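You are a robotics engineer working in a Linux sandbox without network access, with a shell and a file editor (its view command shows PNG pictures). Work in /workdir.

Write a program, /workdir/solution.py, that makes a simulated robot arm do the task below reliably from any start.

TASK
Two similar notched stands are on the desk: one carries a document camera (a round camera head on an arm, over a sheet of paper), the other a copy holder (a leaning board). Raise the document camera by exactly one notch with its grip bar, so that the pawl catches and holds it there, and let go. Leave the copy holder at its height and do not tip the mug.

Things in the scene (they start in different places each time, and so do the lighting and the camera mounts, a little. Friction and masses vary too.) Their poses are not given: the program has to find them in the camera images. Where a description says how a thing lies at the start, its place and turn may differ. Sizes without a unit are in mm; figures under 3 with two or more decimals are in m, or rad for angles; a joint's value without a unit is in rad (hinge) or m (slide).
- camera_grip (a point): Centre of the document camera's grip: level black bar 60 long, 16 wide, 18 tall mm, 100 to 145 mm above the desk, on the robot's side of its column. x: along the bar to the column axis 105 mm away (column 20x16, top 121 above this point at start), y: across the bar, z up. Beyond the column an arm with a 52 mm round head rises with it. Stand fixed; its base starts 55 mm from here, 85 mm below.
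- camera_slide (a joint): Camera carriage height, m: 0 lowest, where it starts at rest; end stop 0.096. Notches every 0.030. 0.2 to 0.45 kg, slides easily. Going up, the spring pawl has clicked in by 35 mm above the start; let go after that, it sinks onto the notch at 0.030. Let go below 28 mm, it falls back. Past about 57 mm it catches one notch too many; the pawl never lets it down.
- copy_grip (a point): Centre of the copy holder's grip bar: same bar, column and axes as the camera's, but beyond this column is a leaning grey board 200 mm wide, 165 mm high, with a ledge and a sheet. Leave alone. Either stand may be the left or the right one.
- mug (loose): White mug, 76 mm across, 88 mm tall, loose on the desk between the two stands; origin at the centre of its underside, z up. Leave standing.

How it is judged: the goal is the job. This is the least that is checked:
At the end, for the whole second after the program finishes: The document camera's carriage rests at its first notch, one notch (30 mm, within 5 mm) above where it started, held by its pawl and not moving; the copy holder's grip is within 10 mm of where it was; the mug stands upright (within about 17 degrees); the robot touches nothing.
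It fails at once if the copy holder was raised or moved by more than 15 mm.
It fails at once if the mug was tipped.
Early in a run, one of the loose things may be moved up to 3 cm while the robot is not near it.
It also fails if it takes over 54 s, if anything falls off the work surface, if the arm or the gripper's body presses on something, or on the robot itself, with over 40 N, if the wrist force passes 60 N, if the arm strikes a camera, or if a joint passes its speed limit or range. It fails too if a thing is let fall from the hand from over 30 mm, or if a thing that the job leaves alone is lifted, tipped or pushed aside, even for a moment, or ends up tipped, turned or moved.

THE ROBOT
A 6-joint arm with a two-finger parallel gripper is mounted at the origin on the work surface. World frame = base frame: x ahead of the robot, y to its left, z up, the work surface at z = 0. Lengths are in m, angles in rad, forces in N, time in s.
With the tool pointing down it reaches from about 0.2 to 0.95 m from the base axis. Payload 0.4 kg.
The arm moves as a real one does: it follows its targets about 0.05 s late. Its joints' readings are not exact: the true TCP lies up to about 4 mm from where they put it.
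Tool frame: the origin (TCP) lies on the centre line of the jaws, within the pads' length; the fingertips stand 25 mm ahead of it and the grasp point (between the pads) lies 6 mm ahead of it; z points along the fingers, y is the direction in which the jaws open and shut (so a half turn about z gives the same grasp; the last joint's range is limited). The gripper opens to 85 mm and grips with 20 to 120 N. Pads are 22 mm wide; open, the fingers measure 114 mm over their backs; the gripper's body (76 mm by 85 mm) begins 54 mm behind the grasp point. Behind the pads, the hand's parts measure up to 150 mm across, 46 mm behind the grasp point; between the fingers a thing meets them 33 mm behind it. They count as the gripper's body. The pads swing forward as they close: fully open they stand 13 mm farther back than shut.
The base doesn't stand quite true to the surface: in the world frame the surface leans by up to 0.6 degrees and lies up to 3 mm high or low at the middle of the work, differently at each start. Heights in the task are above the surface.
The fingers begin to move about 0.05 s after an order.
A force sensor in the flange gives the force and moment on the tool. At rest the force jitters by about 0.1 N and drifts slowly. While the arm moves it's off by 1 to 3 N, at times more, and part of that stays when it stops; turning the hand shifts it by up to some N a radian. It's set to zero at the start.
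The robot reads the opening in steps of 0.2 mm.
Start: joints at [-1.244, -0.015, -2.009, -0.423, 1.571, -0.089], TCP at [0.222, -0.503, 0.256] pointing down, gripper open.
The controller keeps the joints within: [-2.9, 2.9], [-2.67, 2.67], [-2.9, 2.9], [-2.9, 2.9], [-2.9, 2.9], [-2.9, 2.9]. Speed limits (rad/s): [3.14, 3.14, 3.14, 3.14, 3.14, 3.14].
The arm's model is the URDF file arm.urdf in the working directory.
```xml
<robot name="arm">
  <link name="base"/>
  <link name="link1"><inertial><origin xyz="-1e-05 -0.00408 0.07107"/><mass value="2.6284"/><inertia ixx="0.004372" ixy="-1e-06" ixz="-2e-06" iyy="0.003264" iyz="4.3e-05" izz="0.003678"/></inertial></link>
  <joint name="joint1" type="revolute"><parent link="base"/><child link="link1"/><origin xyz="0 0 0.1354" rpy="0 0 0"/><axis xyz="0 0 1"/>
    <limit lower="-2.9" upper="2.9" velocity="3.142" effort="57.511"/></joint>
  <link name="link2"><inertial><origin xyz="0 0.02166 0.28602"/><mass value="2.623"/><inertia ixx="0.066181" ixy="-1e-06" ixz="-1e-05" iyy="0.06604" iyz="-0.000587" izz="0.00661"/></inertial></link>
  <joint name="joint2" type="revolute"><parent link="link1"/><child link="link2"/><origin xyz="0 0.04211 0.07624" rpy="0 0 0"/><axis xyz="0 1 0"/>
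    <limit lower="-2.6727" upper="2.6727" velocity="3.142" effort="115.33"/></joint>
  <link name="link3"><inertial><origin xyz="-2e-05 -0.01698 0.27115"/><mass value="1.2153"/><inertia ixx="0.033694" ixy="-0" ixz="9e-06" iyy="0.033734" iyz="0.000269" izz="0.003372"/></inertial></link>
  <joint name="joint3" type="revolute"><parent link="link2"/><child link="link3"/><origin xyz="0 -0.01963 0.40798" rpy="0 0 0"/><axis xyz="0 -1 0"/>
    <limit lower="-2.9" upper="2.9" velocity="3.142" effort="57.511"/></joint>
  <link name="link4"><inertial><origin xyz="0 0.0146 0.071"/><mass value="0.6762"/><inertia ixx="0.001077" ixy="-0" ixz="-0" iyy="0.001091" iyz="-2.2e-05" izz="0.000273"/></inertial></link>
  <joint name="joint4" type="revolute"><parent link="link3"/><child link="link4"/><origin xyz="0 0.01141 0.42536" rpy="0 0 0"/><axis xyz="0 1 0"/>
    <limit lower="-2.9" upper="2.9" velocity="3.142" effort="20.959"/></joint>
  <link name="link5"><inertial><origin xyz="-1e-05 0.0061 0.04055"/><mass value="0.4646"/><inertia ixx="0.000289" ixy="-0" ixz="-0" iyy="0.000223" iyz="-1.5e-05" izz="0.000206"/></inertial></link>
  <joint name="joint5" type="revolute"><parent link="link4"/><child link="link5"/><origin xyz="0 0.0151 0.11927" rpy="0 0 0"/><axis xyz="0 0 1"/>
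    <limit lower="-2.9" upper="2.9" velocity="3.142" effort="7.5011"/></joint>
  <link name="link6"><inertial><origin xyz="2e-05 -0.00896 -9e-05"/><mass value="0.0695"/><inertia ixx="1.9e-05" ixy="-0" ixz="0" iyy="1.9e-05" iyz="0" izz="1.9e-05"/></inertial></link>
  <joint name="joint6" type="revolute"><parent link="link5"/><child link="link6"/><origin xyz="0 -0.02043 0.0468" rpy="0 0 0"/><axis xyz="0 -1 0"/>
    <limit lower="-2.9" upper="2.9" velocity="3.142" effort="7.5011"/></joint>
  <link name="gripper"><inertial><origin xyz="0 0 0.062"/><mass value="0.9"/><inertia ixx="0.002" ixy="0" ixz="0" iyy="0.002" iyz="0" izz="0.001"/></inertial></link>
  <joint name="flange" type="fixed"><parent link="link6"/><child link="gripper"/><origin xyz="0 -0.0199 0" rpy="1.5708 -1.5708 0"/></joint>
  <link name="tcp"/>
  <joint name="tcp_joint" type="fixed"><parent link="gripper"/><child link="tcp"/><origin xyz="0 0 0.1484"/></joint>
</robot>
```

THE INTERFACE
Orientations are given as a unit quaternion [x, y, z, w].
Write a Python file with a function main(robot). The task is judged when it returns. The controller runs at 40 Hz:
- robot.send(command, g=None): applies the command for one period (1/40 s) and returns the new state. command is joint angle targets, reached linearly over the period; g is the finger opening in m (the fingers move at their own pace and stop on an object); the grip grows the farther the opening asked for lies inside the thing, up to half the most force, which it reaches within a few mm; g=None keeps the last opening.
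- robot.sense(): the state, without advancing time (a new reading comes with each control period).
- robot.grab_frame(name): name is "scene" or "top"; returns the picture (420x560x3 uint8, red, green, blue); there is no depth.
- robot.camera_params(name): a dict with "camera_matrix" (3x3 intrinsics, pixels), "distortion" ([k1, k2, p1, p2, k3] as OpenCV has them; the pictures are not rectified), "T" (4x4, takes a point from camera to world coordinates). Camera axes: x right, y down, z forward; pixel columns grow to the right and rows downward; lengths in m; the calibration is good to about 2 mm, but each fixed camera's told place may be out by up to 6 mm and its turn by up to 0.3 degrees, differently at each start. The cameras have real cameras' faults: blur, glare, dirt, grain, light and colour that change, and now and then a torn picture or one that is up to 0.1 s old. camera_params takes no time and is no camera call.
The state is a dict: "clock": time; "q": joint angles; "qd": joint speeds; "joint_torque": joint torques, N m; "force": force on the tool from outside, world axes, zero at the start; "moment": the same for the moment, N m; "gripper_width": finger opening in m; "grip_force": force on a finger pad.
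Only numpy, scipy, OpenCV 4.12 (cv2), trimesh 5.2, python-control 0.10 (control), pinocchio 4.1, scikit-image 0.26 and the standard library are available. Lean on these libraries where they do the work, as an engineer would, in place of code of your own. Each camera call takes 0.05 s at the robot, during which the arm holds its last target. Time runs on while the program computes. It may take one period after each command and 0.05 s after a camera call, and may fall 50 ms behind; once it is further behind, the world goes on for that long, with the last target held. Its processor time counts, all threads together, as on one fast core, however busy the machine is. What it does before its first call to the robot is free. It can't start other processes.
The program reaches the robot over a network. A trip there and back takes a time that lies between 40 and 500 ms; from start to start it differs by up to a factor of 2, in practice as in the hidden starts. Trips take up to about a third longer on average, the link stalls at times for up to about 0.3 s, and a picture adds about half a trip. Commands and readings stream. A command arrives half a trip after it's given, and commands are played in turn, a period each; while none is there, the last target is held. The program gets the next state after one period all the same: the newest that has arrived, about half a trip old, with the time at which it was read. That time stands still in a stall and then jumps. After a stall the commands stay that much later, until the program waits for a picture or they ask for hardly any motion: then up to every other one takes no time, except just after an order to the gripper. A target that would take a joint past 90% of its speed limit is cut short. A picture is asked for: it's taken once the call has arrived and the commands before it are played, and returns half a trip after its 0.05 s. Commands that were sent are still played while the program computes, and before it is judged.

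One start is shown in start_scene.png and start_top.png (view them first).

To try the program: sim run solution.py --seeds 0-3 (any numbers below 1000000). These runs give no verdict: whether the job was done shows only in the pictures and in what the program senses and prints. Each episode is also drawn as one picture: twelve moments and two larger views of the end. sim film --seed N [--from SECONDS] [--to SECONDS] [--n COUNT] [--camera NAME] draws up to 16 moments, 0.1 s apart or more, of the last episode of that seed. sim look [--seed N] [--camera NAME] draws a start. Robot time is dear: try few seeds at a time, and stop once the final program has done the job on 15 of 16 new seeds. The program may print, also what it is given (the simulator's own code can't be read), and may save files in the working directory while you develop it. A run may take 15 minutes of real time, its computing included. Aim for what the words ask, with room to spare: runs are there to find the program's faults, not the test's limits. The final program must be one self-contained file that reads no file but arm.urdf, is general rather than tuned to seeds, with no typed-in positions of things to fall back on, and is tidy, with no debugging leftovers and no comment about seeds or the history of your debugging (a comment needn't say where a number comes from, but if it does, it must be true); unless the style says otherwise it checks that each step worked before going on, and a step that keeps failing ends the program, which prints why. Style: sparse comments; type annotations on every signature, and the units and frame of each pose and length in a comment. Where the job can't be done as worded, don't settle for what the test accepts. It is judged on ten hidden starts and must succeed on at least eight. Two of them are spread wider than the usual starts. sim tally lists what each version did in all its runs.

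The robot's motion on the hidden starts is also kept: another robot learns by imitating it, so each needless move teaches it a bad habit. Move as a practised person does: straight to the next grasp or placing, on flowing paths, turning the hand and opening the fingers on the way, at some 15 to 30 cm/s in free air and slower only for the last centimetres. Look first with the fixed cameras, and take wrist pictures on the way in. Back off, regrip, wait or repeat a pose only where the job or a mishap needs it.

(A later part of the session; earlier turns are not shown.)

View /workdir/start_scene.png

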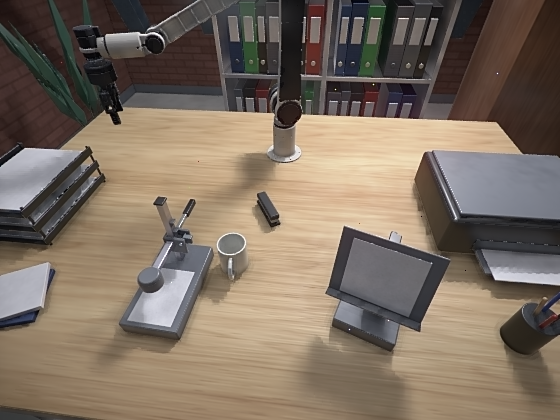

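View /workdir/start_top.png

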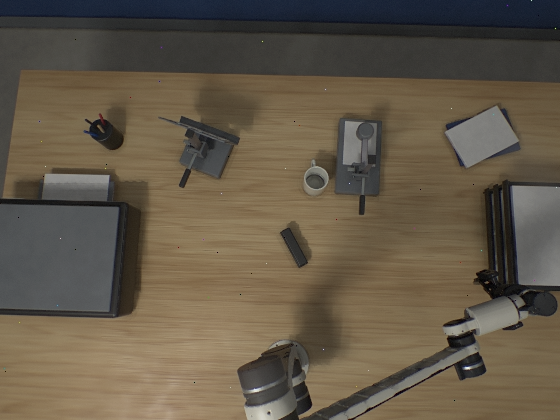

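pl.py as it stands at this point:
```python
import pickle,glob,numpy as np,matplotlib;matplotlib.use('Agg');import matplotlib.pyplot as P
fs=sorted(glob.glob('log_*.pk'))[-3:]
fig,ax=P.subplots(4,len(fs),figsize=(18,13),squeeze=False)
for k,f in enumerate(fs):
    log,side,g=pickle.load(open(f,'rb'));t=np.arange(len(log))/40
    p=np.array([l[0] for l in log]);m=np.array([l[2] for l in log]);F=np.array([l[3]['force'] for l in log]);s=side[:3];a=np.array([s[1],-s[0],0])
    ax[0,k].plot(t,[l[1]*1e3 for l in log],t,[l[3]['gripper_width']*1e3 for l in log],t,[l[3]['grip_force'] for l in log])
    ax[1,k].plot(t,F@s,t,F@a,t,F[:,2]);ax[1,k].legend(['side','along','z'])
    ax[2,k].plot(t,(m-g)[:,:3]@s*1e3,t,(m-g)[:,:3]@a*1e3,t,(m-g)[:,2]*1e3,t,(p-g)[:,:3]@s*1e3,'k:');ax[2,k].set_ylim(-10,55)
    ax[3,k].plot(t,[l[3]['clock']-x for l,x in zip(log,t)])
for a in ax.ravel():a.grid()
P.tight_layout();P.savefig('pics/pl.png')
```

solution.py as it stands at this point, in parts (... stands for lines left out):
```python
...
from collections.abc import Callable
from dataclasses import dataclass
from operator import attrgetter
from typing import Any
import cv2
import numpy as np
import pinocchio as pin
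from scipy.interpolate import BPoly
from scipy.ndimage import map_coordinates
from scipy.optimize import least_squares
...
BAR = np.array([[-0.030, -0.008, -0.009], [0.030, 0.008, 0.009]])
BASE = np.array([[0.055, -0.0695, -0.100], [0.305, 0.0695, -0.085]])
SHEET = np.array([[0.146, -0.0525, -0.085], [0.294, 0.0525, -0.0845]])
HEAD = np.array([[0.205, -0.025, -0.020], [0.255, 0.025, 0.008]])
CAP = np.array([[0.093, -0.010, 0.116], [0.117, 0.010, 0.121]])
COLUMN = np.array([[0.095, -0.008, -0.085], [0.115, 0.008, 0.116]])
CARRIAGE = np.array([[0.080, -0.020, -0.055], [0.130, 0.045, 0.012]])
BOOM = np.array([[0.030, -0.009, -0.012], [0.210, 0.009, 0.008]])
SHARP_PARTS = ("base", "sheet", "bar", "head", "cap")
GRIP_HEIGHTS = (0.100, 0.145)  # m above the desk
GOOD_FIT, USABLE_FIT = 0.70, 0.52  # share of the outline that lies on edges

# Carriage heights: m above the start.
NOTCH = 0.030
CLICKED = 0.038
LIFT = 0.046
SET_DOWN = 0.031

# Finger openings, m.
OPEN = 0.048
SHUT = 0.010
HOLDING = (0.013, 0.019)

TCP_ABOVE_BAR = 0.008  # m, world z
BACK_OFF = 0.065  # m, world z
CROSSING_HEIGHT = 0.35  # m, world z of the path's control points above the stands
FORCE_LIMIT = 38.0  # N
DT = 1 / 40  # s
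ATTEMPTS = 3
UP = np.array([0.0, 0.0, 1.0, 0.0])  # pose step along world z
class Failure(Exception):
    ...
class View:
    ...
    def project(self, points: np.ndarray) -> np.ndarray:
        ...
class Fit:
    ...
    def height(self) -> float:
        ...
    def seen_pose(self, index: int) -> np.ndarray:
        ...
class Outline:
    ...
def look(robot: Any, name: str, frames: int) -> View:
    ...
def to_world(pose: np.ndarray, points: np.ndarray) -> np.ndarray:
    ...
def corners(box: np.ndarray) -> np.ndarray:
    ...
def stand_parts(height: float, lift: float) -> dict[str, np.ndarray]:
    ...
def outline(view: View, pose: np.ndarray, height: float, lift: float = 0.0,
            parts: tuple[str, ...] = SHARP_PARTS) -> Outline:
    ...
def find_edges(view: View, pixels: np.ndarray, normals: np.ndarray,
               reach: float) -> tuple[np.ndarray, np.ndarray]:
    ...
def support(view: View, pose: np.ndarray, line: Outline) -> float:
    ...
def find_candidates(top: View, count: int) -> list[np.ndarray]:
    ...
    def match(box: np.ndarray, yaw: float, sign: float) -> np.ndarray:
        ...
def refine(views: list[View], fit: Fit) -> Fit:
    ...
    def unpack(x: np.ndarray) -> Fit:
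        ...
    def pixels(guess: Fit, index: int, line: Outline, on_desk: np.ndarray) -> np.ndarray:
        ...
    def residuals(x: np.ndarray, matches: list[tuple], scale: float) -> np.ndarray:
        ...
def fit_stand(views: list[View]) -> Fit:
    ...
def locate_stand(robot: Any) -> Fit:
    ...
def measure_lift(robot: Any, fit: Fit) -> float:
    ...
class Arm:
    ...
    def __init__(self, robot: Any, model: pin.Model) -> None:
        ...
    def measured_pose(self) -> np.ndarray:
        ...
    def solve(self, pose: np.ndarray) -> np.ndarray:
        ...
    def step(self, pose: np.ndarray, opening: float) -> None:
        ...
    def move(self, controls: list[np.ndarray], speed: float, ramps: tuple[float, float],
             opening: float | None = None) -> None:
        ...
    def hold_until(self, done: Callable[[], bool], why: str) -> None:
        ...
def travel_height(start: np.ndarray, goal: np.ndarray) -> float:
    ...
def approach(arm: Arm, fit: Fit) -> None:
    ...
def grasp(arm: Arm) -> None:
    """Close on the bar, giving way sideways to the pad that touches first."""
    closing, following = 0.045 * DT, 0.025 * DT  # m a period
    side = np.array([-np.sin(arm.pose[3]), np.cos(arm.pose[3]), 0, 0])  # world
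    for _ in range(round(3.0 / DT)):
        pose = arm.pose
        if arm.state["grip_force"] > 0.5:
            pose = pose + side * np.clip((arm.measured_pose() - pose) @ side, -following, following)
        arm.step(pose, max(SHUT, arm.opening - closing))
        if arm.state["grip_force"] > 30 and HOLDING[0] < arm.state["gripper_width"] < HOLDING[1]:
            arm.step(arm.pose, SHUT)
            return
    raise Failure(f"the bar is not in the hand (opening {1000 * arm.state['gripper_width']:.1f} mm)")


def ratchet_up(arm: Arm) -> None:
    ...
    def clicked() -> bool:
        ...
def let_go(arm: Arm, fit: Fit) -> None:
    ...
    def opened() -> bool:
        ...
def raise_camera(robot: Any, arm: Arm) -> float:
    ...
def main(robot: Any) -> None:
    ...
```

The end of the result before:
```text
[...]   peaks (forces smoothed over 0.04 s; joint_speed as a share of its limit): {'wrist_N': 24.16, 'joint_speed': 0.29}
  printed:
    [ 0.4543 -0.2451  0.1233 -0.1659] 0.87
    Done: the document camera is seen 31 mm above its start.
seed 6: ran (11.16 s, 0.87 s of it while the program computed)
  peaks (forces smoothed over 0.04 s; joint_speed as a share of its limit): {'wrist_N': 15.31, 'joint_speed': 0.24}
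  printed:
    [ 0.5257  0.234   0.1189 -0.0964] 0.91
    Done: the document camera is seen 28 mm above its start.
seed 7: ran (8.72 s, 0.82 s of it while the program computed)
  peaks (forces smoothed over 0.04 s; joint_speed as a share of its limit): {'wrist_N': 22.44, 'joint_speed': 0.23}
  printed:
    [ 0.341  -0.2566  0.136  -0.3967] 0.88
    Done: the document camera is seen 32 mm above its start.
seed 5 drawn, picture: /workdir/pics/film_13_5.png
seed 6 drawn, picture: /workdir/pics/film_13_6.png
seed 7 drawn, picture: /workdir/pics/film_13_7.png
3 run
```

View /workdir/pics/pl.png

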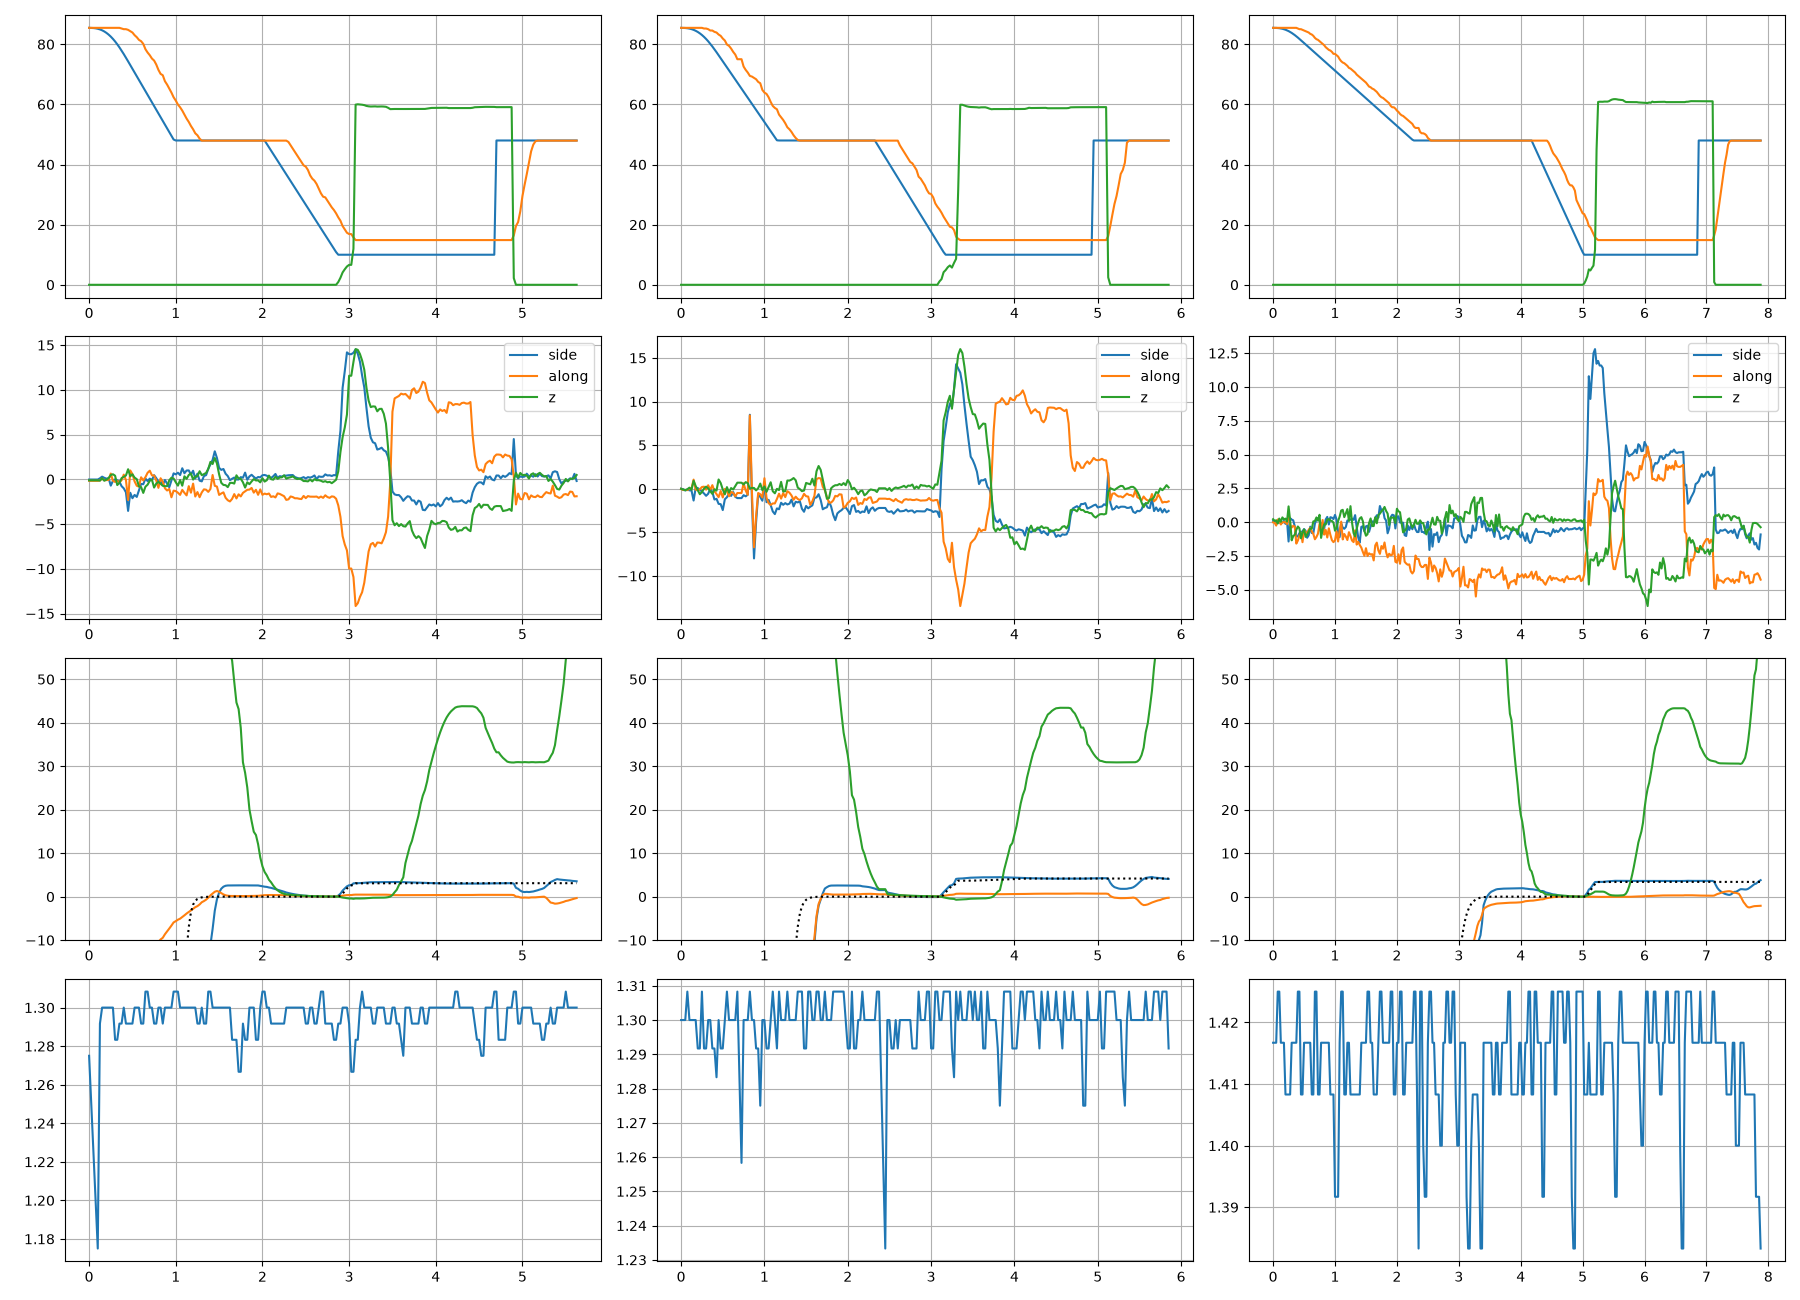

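```bash
cd /workdir; python3 - <<'E'
s=open('solution.py').read()
s=s.replace("LIFT = 0.046","LIFT = 0.048")
s=s.replace("    closing, following = 0.045 * DT, 0.025 * DT  # m a period\n","    following = 0.030 * DT  # m a period\n")
s=s.replace("        arm.step(pose, max(SHUT, arm.opening - closing))\n","        closing = 0.022 if HOLDING[0] < arm.opening < NEAR_BAR else 0.060  # m/s\n        arm.step(pose, max(SHUT, arm.opening - closing * DT))\n")
s=s.replace("OPEN = 0.048\n","OPEN = 0.048\nNEAR_BAR = 0.035\n").replace("range(round(3.0 / DT))","range(round(3.5 / DT))")
open('solution.py','w').write(s)
E
cat > fault.py <<'E'

_ls=locate_stand;_n=[0]
def locate_stand(r):
    global LIFT,CLICKED,SET_DOWN
    f=_ls(r);_n[0]+=1
    if _n[0]==1:
        d=0.009*np.array([np.sin(f.pose[3]),-np.cos(f.pose[3]),0]);f.pose[:3]+=d;f.shifts-=d
        LIFT,CLICKED,SET_DOWN=.02,.012,.005
    else: LIFT,CLICKED,SET_DOWN=.048,.038,.031
    return f
E
cat solution.py fault.py wrap.py > dev.py; sim run dev.py --seeds 3-4; sed -i 's/\[-3:\]/[-2:]/' pl.py; python3 pl.py; ls -t pics | head -3
```

View /workdir/pics/pl.png

```text
seed 3: ran (20.1 s, 1.65 s of it while the program computed)
  peaks (forces smoothed over 0.04 s; joint_speed as a share of its limit): {'wrist_N': 21.44, 'joint_speed': 0.21}
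  printed:
    [ 0.4243 -0.2337  0.1369 -0.3061] 0.85
    Attempt 1: the carriage is still on its lowest notch.
    [ 0.427  -0.2251  0.1368 -0.3062] 0.85
    Done: the document camera is seen 30 mm above its start.
seed 4: ran (26.21 s, 1.68 s of it while the program computed)
  peaks (forces smoothed over 0.04 s; joint_speed as a share of its limit): {'wrist_N': 20.35, 'joint_speed': 0.28}
  printed:
    [ 0.4261  0.3129  0.1455 -0.1316] 0.84
    Attempt 1: the carriage is still on its lowest notch.
    [ 0.4273  0.3219  0.1455 -0.1323] 0.84
    Done: the document camera is seen 28 mm above its start.
seed 3 drawn, picture: /workdir/pics/film_15_3.png
seed 4 drawn, picture: /workdir/pics/film_15_4.png
2 run
pl.png
film_15_4.png
film_15_3.png
```

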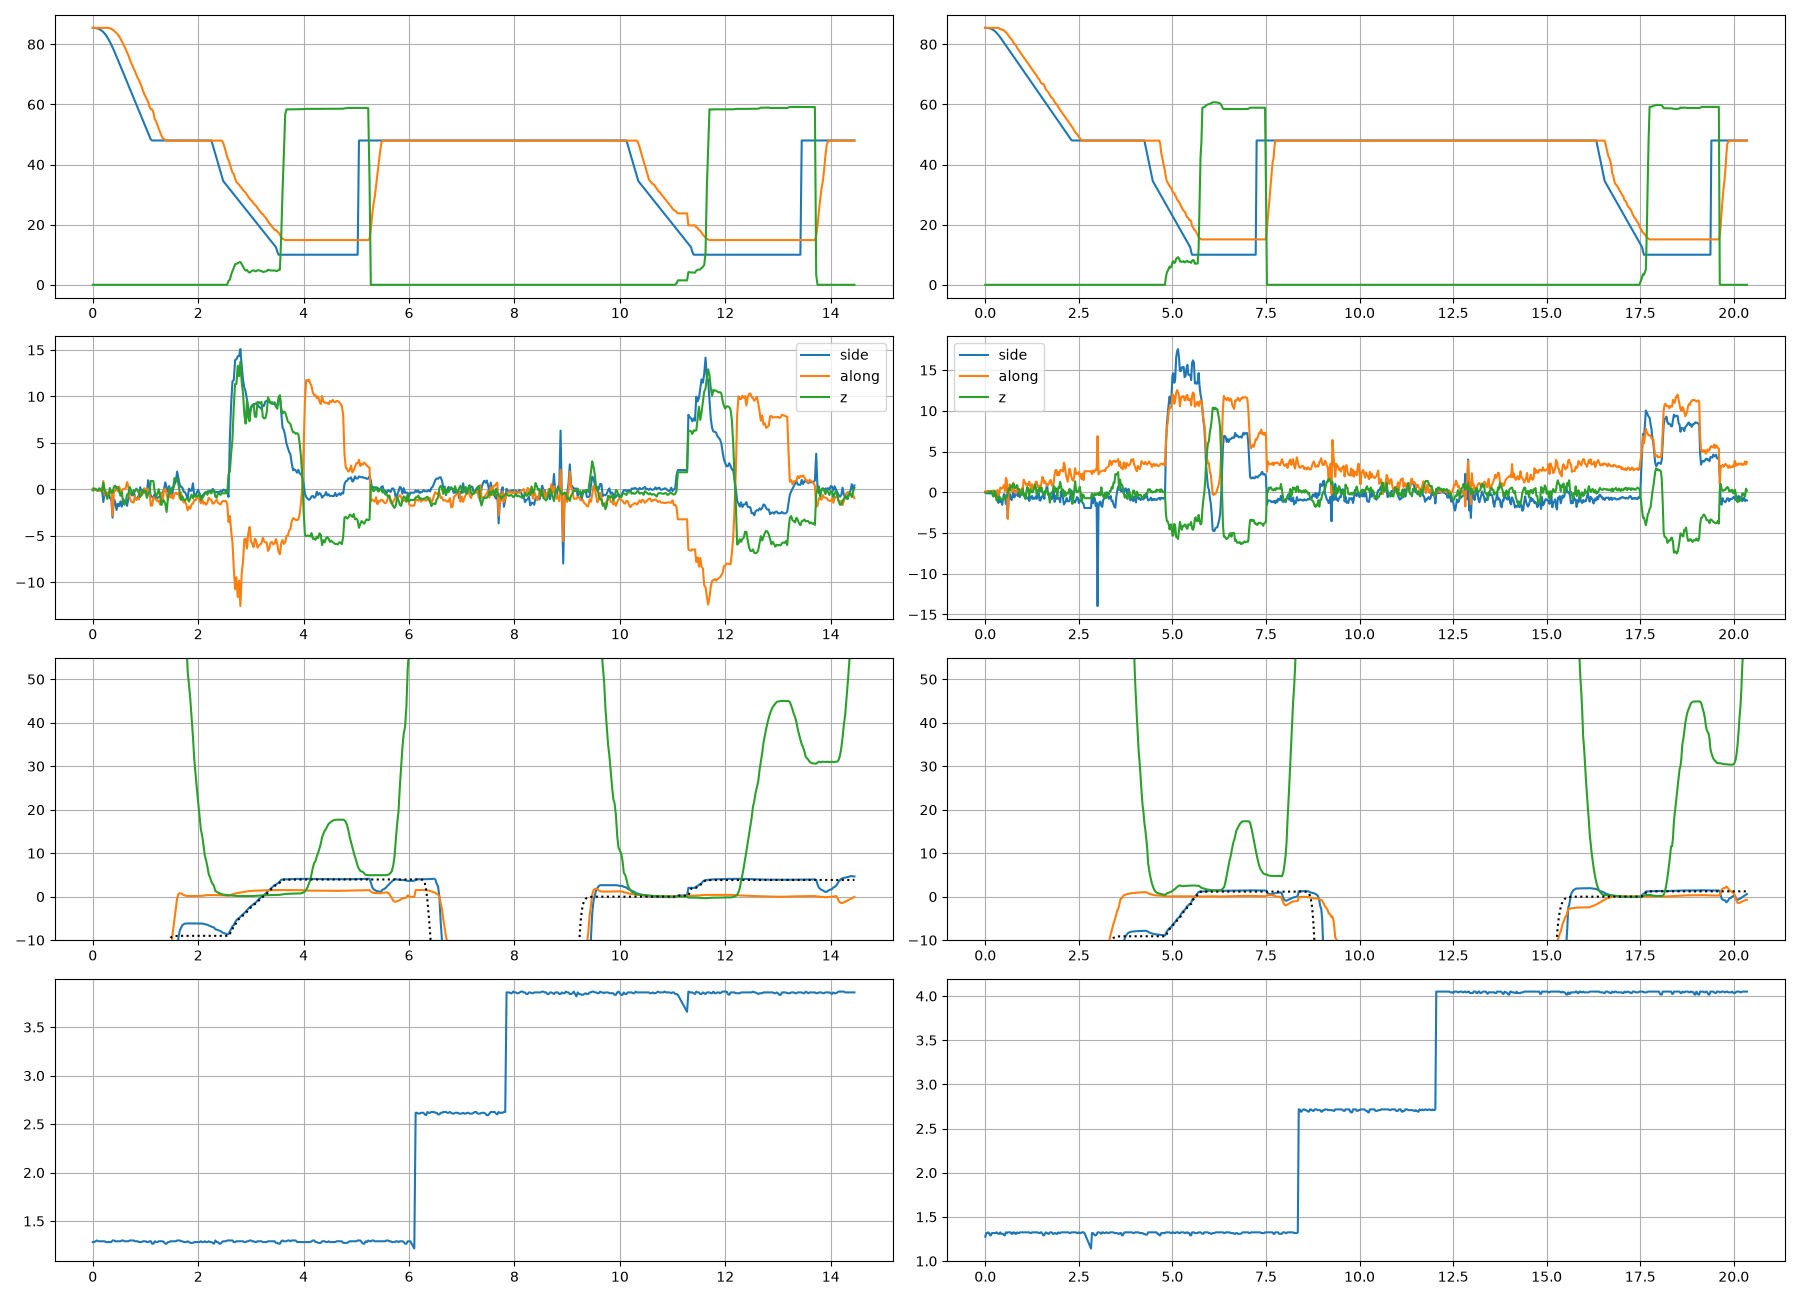

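```bash
cd /workdir; sim run solution.py --seeds 100-107
```

```text
seed 100: ran (11.92 s, 0.87 s of it while the program computed)
  peaks (forces smoothed over 0.04 s; joint_speed as a share of its limit): {'wrist_N': 17.72, 'joint_speed': 0.26}
  printed:
    Done: the document camera is seen 28 mm above its start.
seed 101: ran (10.72 s, 0.85 s of it while the program computed)
  peaks (forces smoothed over 0.04 s; joint_speed as a share of its limit): {'wrist_N': 21.91, 'joint_speed': 0.22}
  printed:
    Done: the document camera is seen 31 mm above its start.
seed 102: ran (11.29 s, 0.84 s of it while the program computed)
  peaks (forces smoothed over 0.04 s; joint_speed as a share of its limit): {'wrist_N': 11.67, 'joint_speed': 0.27}
  printed:
    Done: the document camera is seen 30 mm above its start.
seed 103: ran (10.57 s, 0.87 s of it while the program computed)
  peaks (forces smoothed over 0.04 s; joint_speed as a share of its limit): {'wrist_N': 11.66, 'joint_speed': 0.21}
  printed:
    Done: the document camera is seen 31 mm above its start.
seed 104: ran (12.14 s, 0.88 s of it while the program computed)
  peaks (forces smoothed over 0.04 s; joint_speed as a share of its limit): {'wrist_N': 12.5, 'joint_speed': 0.24}
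  printed:
    Done: the document camera is seen 29 mm above its start.
seed 105: ran (11.41 s, 0.86 s of it while the program computed)
  peaks (forces smoothed over 0.04 s; joint_speed as a share of its limit): {'wrist_N': 13.58, 'joint_speed': 0.28}
  printed:
    Done: the document camera is seen 30 mm above its start.
seed 106: ran (10.07 s, 0.85 s of it while the program computed)
  peaks (forces smoothed over 0.04 s; joint_speed as a share of its limit): {'wrist_N': 18.72, 'joint_speed': 0.19}
  printed:
    Done: the document camera is seen 31 mm above its start.
seed 107: ran (11.42 s, 0.88 s of it while the program computed)
  peaks (forces smoothed over 0.04 s; joint_speed as a share of its limit): {'wrist_N': 11.52, 'joint_speed': 0.33}
  printed:
    Done: the document camera is seen 28 mm above its start.
seed 100 drawn, picture: /workdir/pics/film_23_100.png
seed 101 drawn, picture: /workdir/pics/film_23_101.png
seed 102 drawn, picture: /workdir/pics/film_23_102.png
seed 103 drawn, picture: /workdir/pics/film_23_103.png
seed 104 drawn, picture: /workdir/pics/film_23_104.png
seed 105 drawn, picture: /workdir/pics/film_23_105.png
seed 106 drawn, picture: /workdir/pics/film_23_106.png
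seed 107 drawn, picture: /workdir/pics/film_23_107.png
8 run
```

View /workdir/pics/film_23_100.png

View /workdir/pics/film_23_101.png

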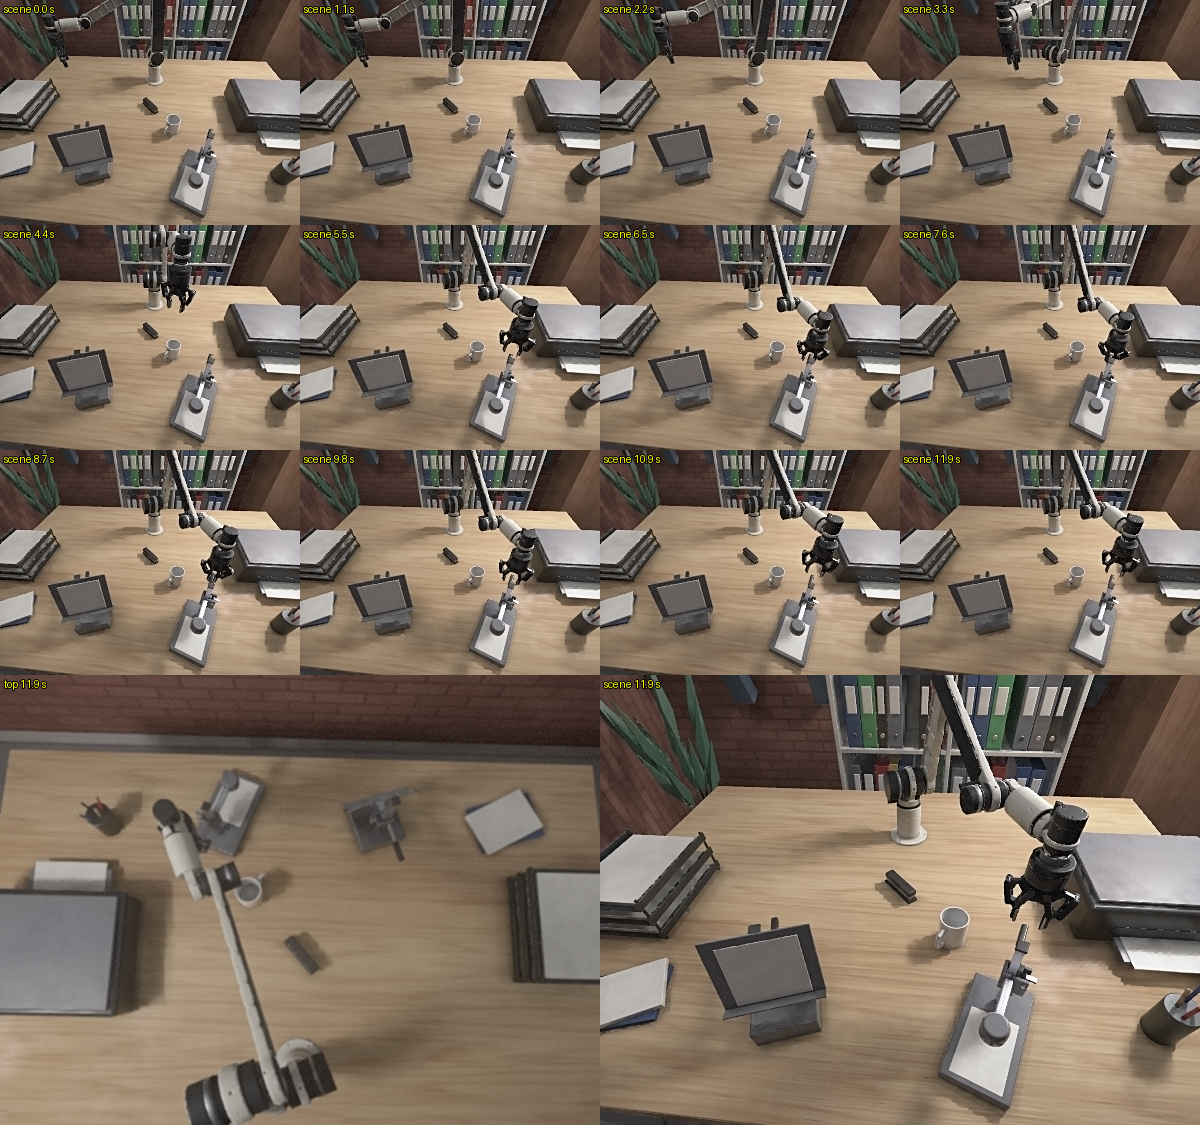

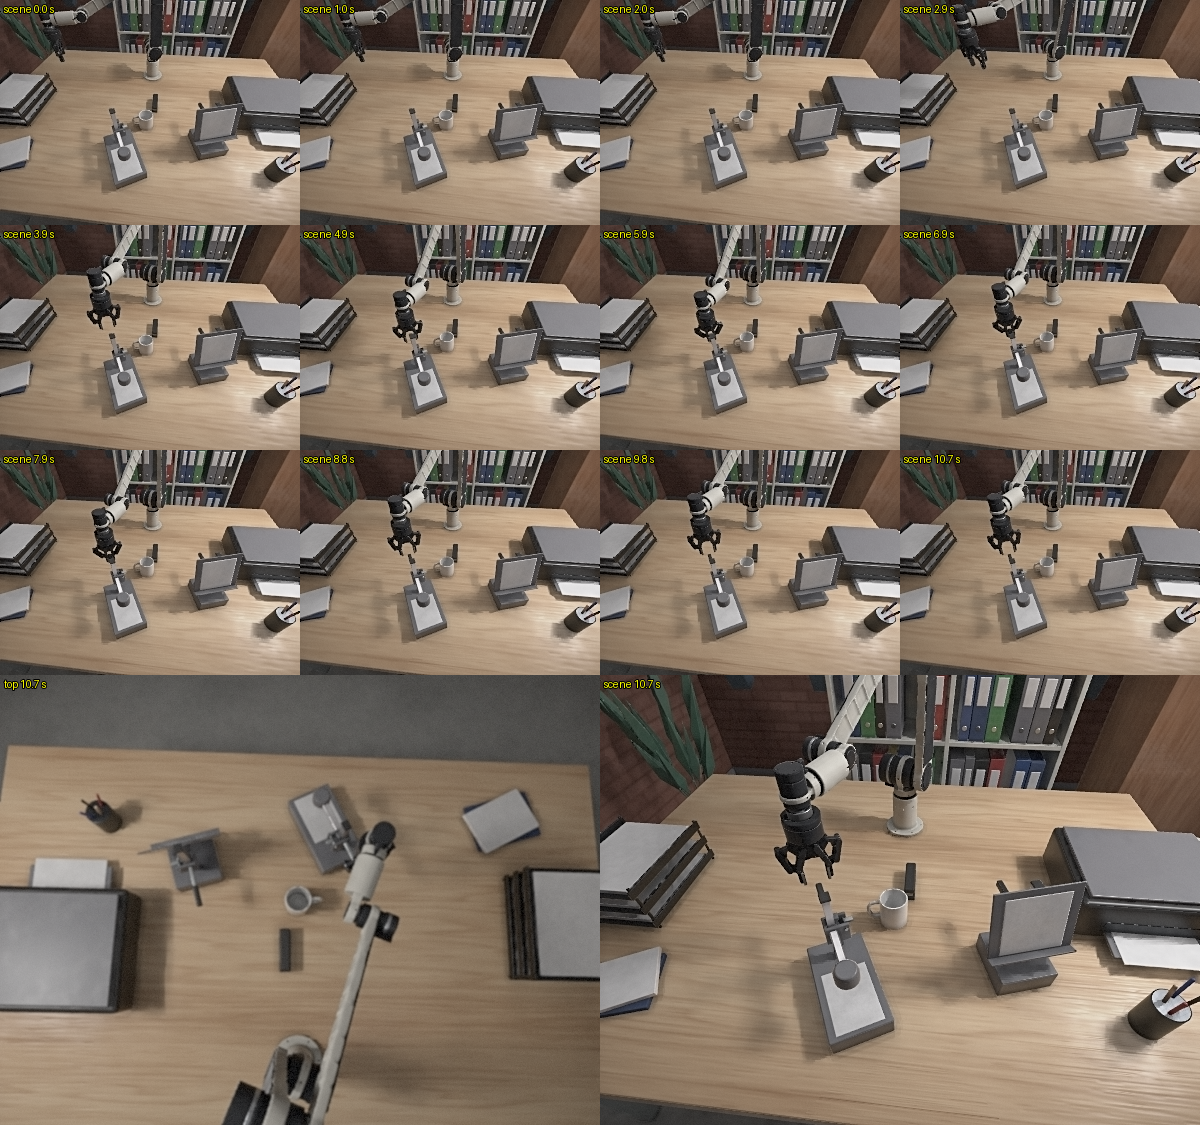

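```bash
cd /workdir; sim film --seed 100 --from 4.3 --to 5.6 --n 12 --camera scene; sim run solution.py --seeds 108-115
```

```text
picture: /workdir/pics/part_0_100.png
seed 108: ran (12.14 s, 0.83 s of it while the program computed)
  peaks (forces smoothed over 0.04 s; joint_speed as a share of its limit): {'wrist_N': 15.38, 'joint_speed': 0.23}
  printed:
    Done: the document camera is seen 31 mm above its start.
seed 109: ran (9.74 s, 0.83 s of it while the program computed)
  peaks (forces smoothed over 0.04 s; joint_speed as a share of its limit): {'wrist_N': 14.02, 'joint_speed': 0.19}
  printed:
    Done: the document camera is seen 30 mm above its start.
seed 110: ran (9.86 s, 0.82 s of it while the program computed)
  peaks (forces smoothed over 0.04 s; joint_speed as a share of its limit): {'wrist_N': 18.32, 'joint_speed': 0.22}
  printed:
    Done: the document camera is seen 32 mm above its start.
seed 111: ran (10.96 s, 0.82 s of it while the program computed)
  peaks (forces smoothed over 0.04 s; joint_speed as a share of its limit): {'wrist_N': 12.47, 'joint_speed': 0.25}
  printed:
    Done: the document camera is seen 28 mm above its start.
seed 112: ran (11.99 s, 0.89 s of it while the program computed)
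  peaks (forces smoothed over 0.04 s; joint_speed as a share of its limit): {'wrist_N': 22.16, 'joint_speed': 0.26}
  printed:
    Done: the document camera is seen 29 mm above its start.
seed 113: ran (11.27 s, 0.88 s of it while the program computed)
  peaks (forces smoothed over 0.04 s; joint_speed as a share of its limit): {'wrist_N': 13.49, 'joint_speed': 0.31}
  printed:
    Done: the document camera is seen 28 mm above its start.
seed 114: ran (9.92 s, 0.83 s of it while the program computed)
  peaks (forces smoothed over 0.04 s; joint_speed as a share of its limit): {'wrist_N': 13.78, 'joint_speed': 0.2}
  printed:
    Done: the document camera is seen 31 mm above its start.
seed 115: ran (9.82 s, 0.82 s of it while the program computed)
  peaks (forces smoothed over 0.04 s; joint_speed as a share of its limit): {'wrist_N': 32.16, 'joint_speed': 0.29}
  printed:
    Done: the document camera is seen 30 mm above its start.
seed 108 drawn, picture: /workdir/pics/film_31_108.png
seed 109 drawn, picture: /workdir/pics/film_31_109.png
seed 110 drawn, picture: /workdir/pics/film_31_110.png
seed 111 drawn, picture: /workdir/pics/film_31_111.png
seed 112 drawn, picture: /workdir/pics/film_31_112.png
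seed 113 drawn, picture: /workdir/pics/film_31_113.png
seed 114 drawn, picture: /workdir/pics/film_31_114.png
seed 115 drawn, picture: /workdir/pics/film_31_115.png
8 run
```

View /workdir/pics/part_0_100.png

View /workdir/pics/film_31_115.png

```bash
cd /workdir; python3 - <<'E'
import cv2,glob,numpy as np
T=[]
for s in range(100,116):
    im=cv2.imread(glob.glob(f'pics/film_*_{s}.png')[0])
    t=np.hstack([im[60:225,:300],im[510:675,900:1200]]);cv2.putText(t,str(s),(5,160),0,.6,(0,0,255),2);T.append(t)
T+= [np.zeros_like(T[0])]*2
cv2.imwrite('pics/all.png',np.vstack([np.hstack(T[i:i+3]) for i in range(0,18,3)]))
E
sim tally
```

View /workdir/pics/all.png

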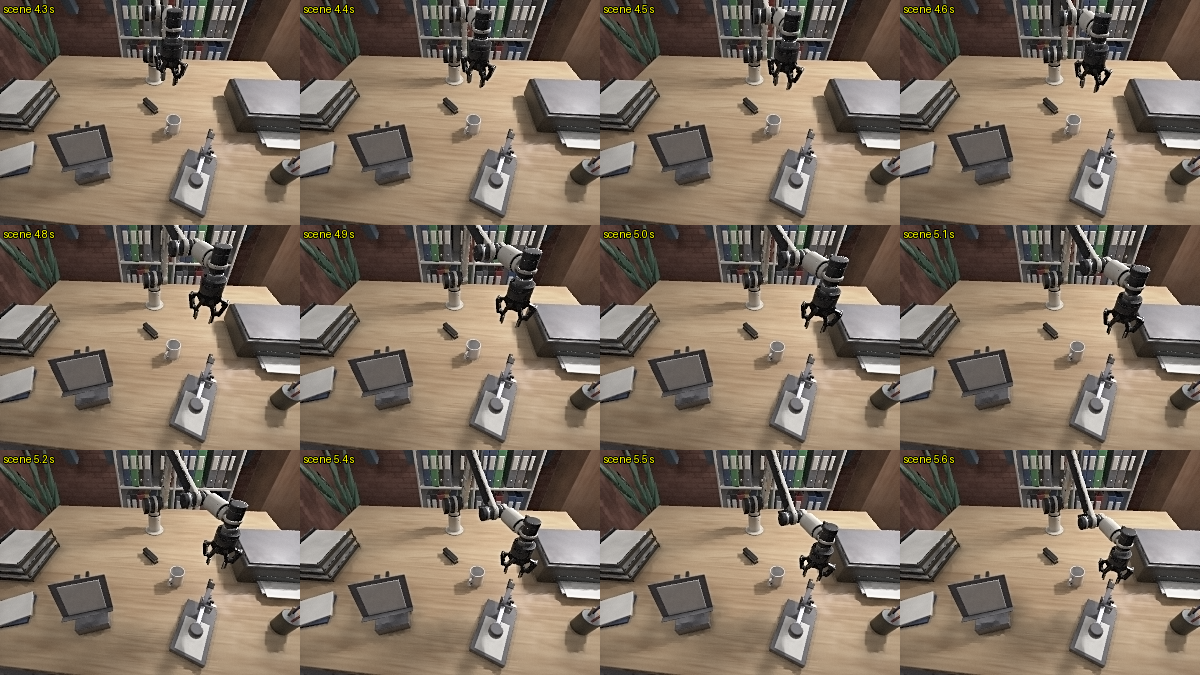

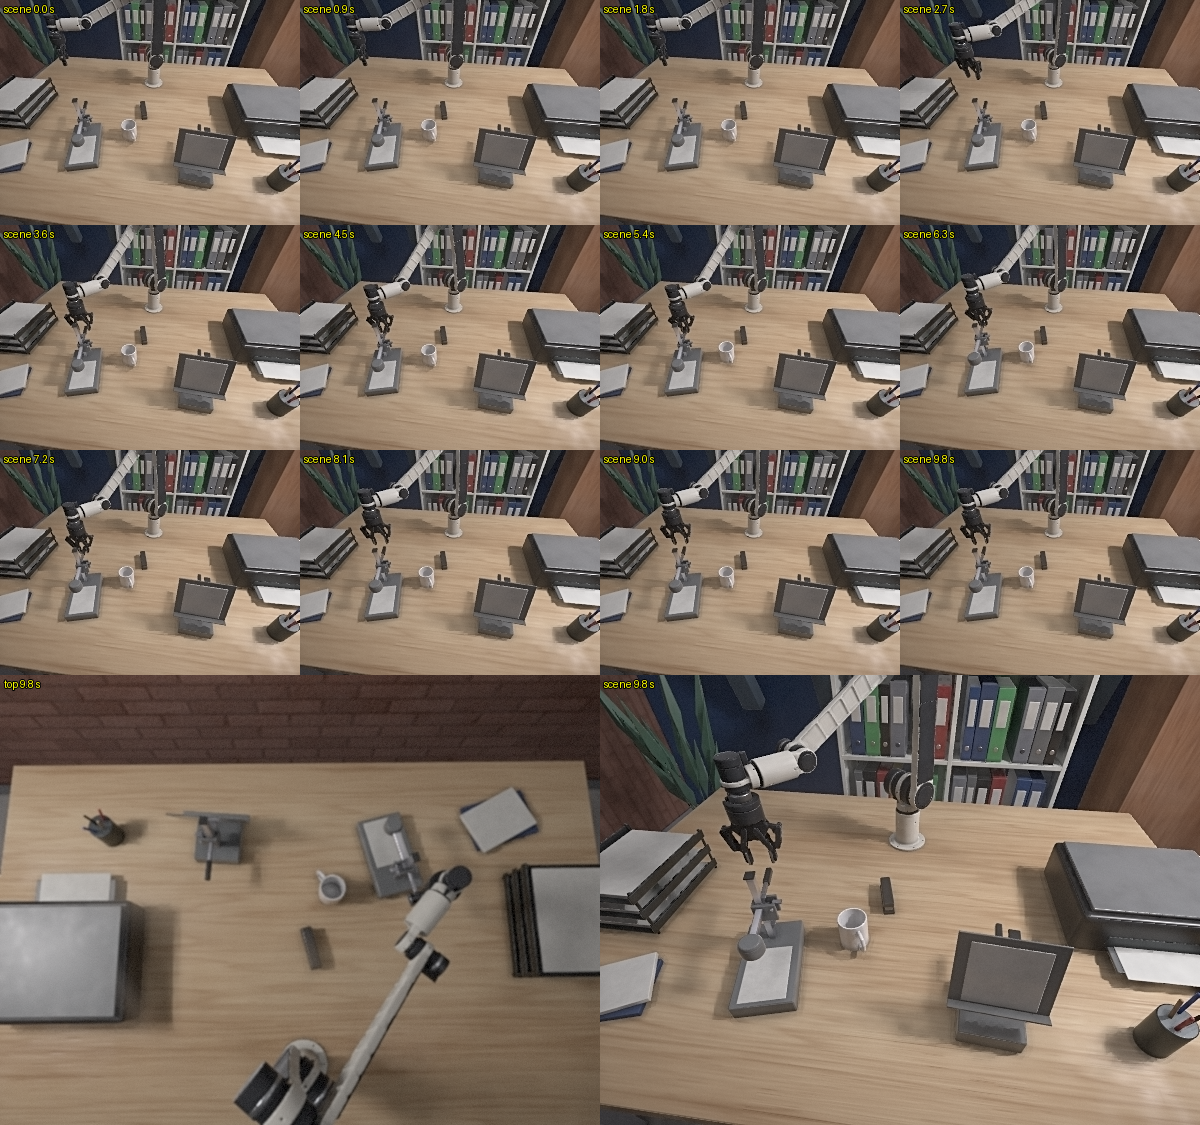

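```text
version 1, capture.py: 8 runs, on seeds 0-7; peak wrist force 0 N, highest fall 0 mm, largest shift of a thing to be left alone 0 mm
version 2, exp.py: 2 runs, on seeds 0-1; peak wrist force 17 N, highest fall 0 mm, largest shift of a thing to be left alone 0 mm
version 3, dev.py: 3 runs, on seeds 5-7; peak wrist force 24 N, highest fall 0 mm, largest shift of a thing to be left alone 0 mm
version 4, dev.py: 2 runs, on seeds 3-4; peak wrist force 21 N, highest fall 0 mm, largest shift of a thing to be left alone 0 mm
version 5, solution.py as it stands: 16 runs, on seeds 100-115; peak wrist force 32 N, highest fall 0 mm, largest shift of a thing to be left alone 0 mm
```

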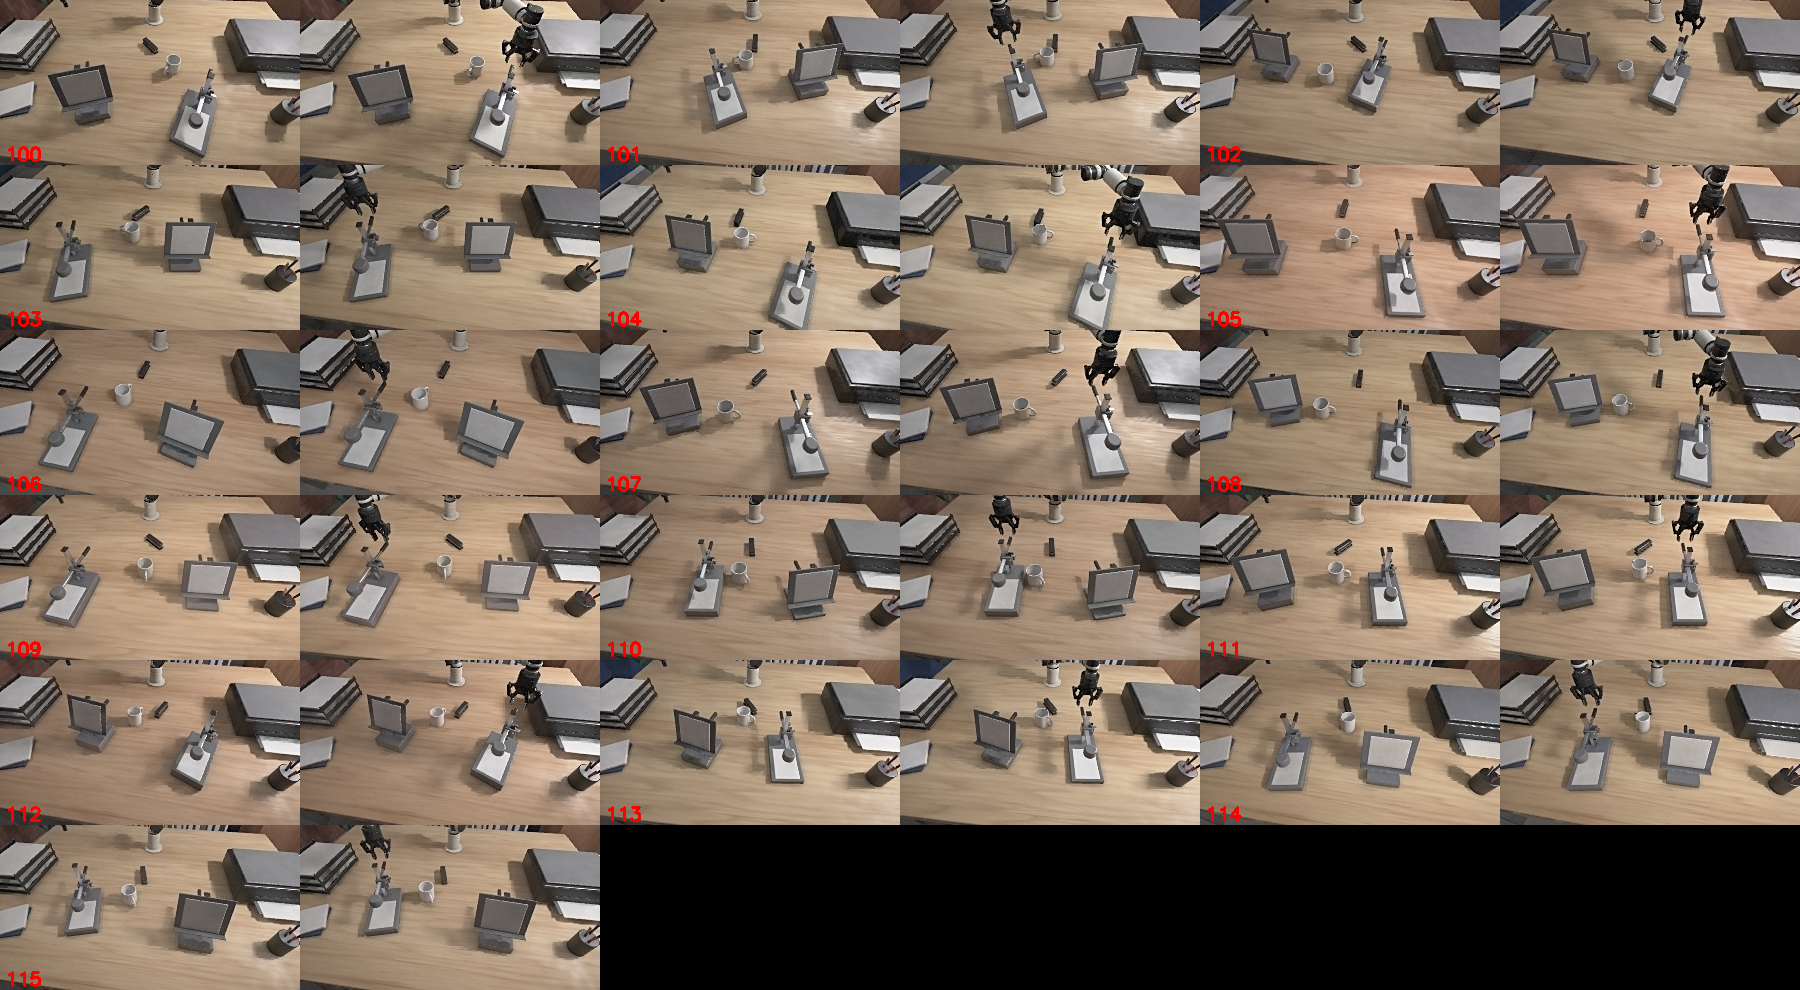

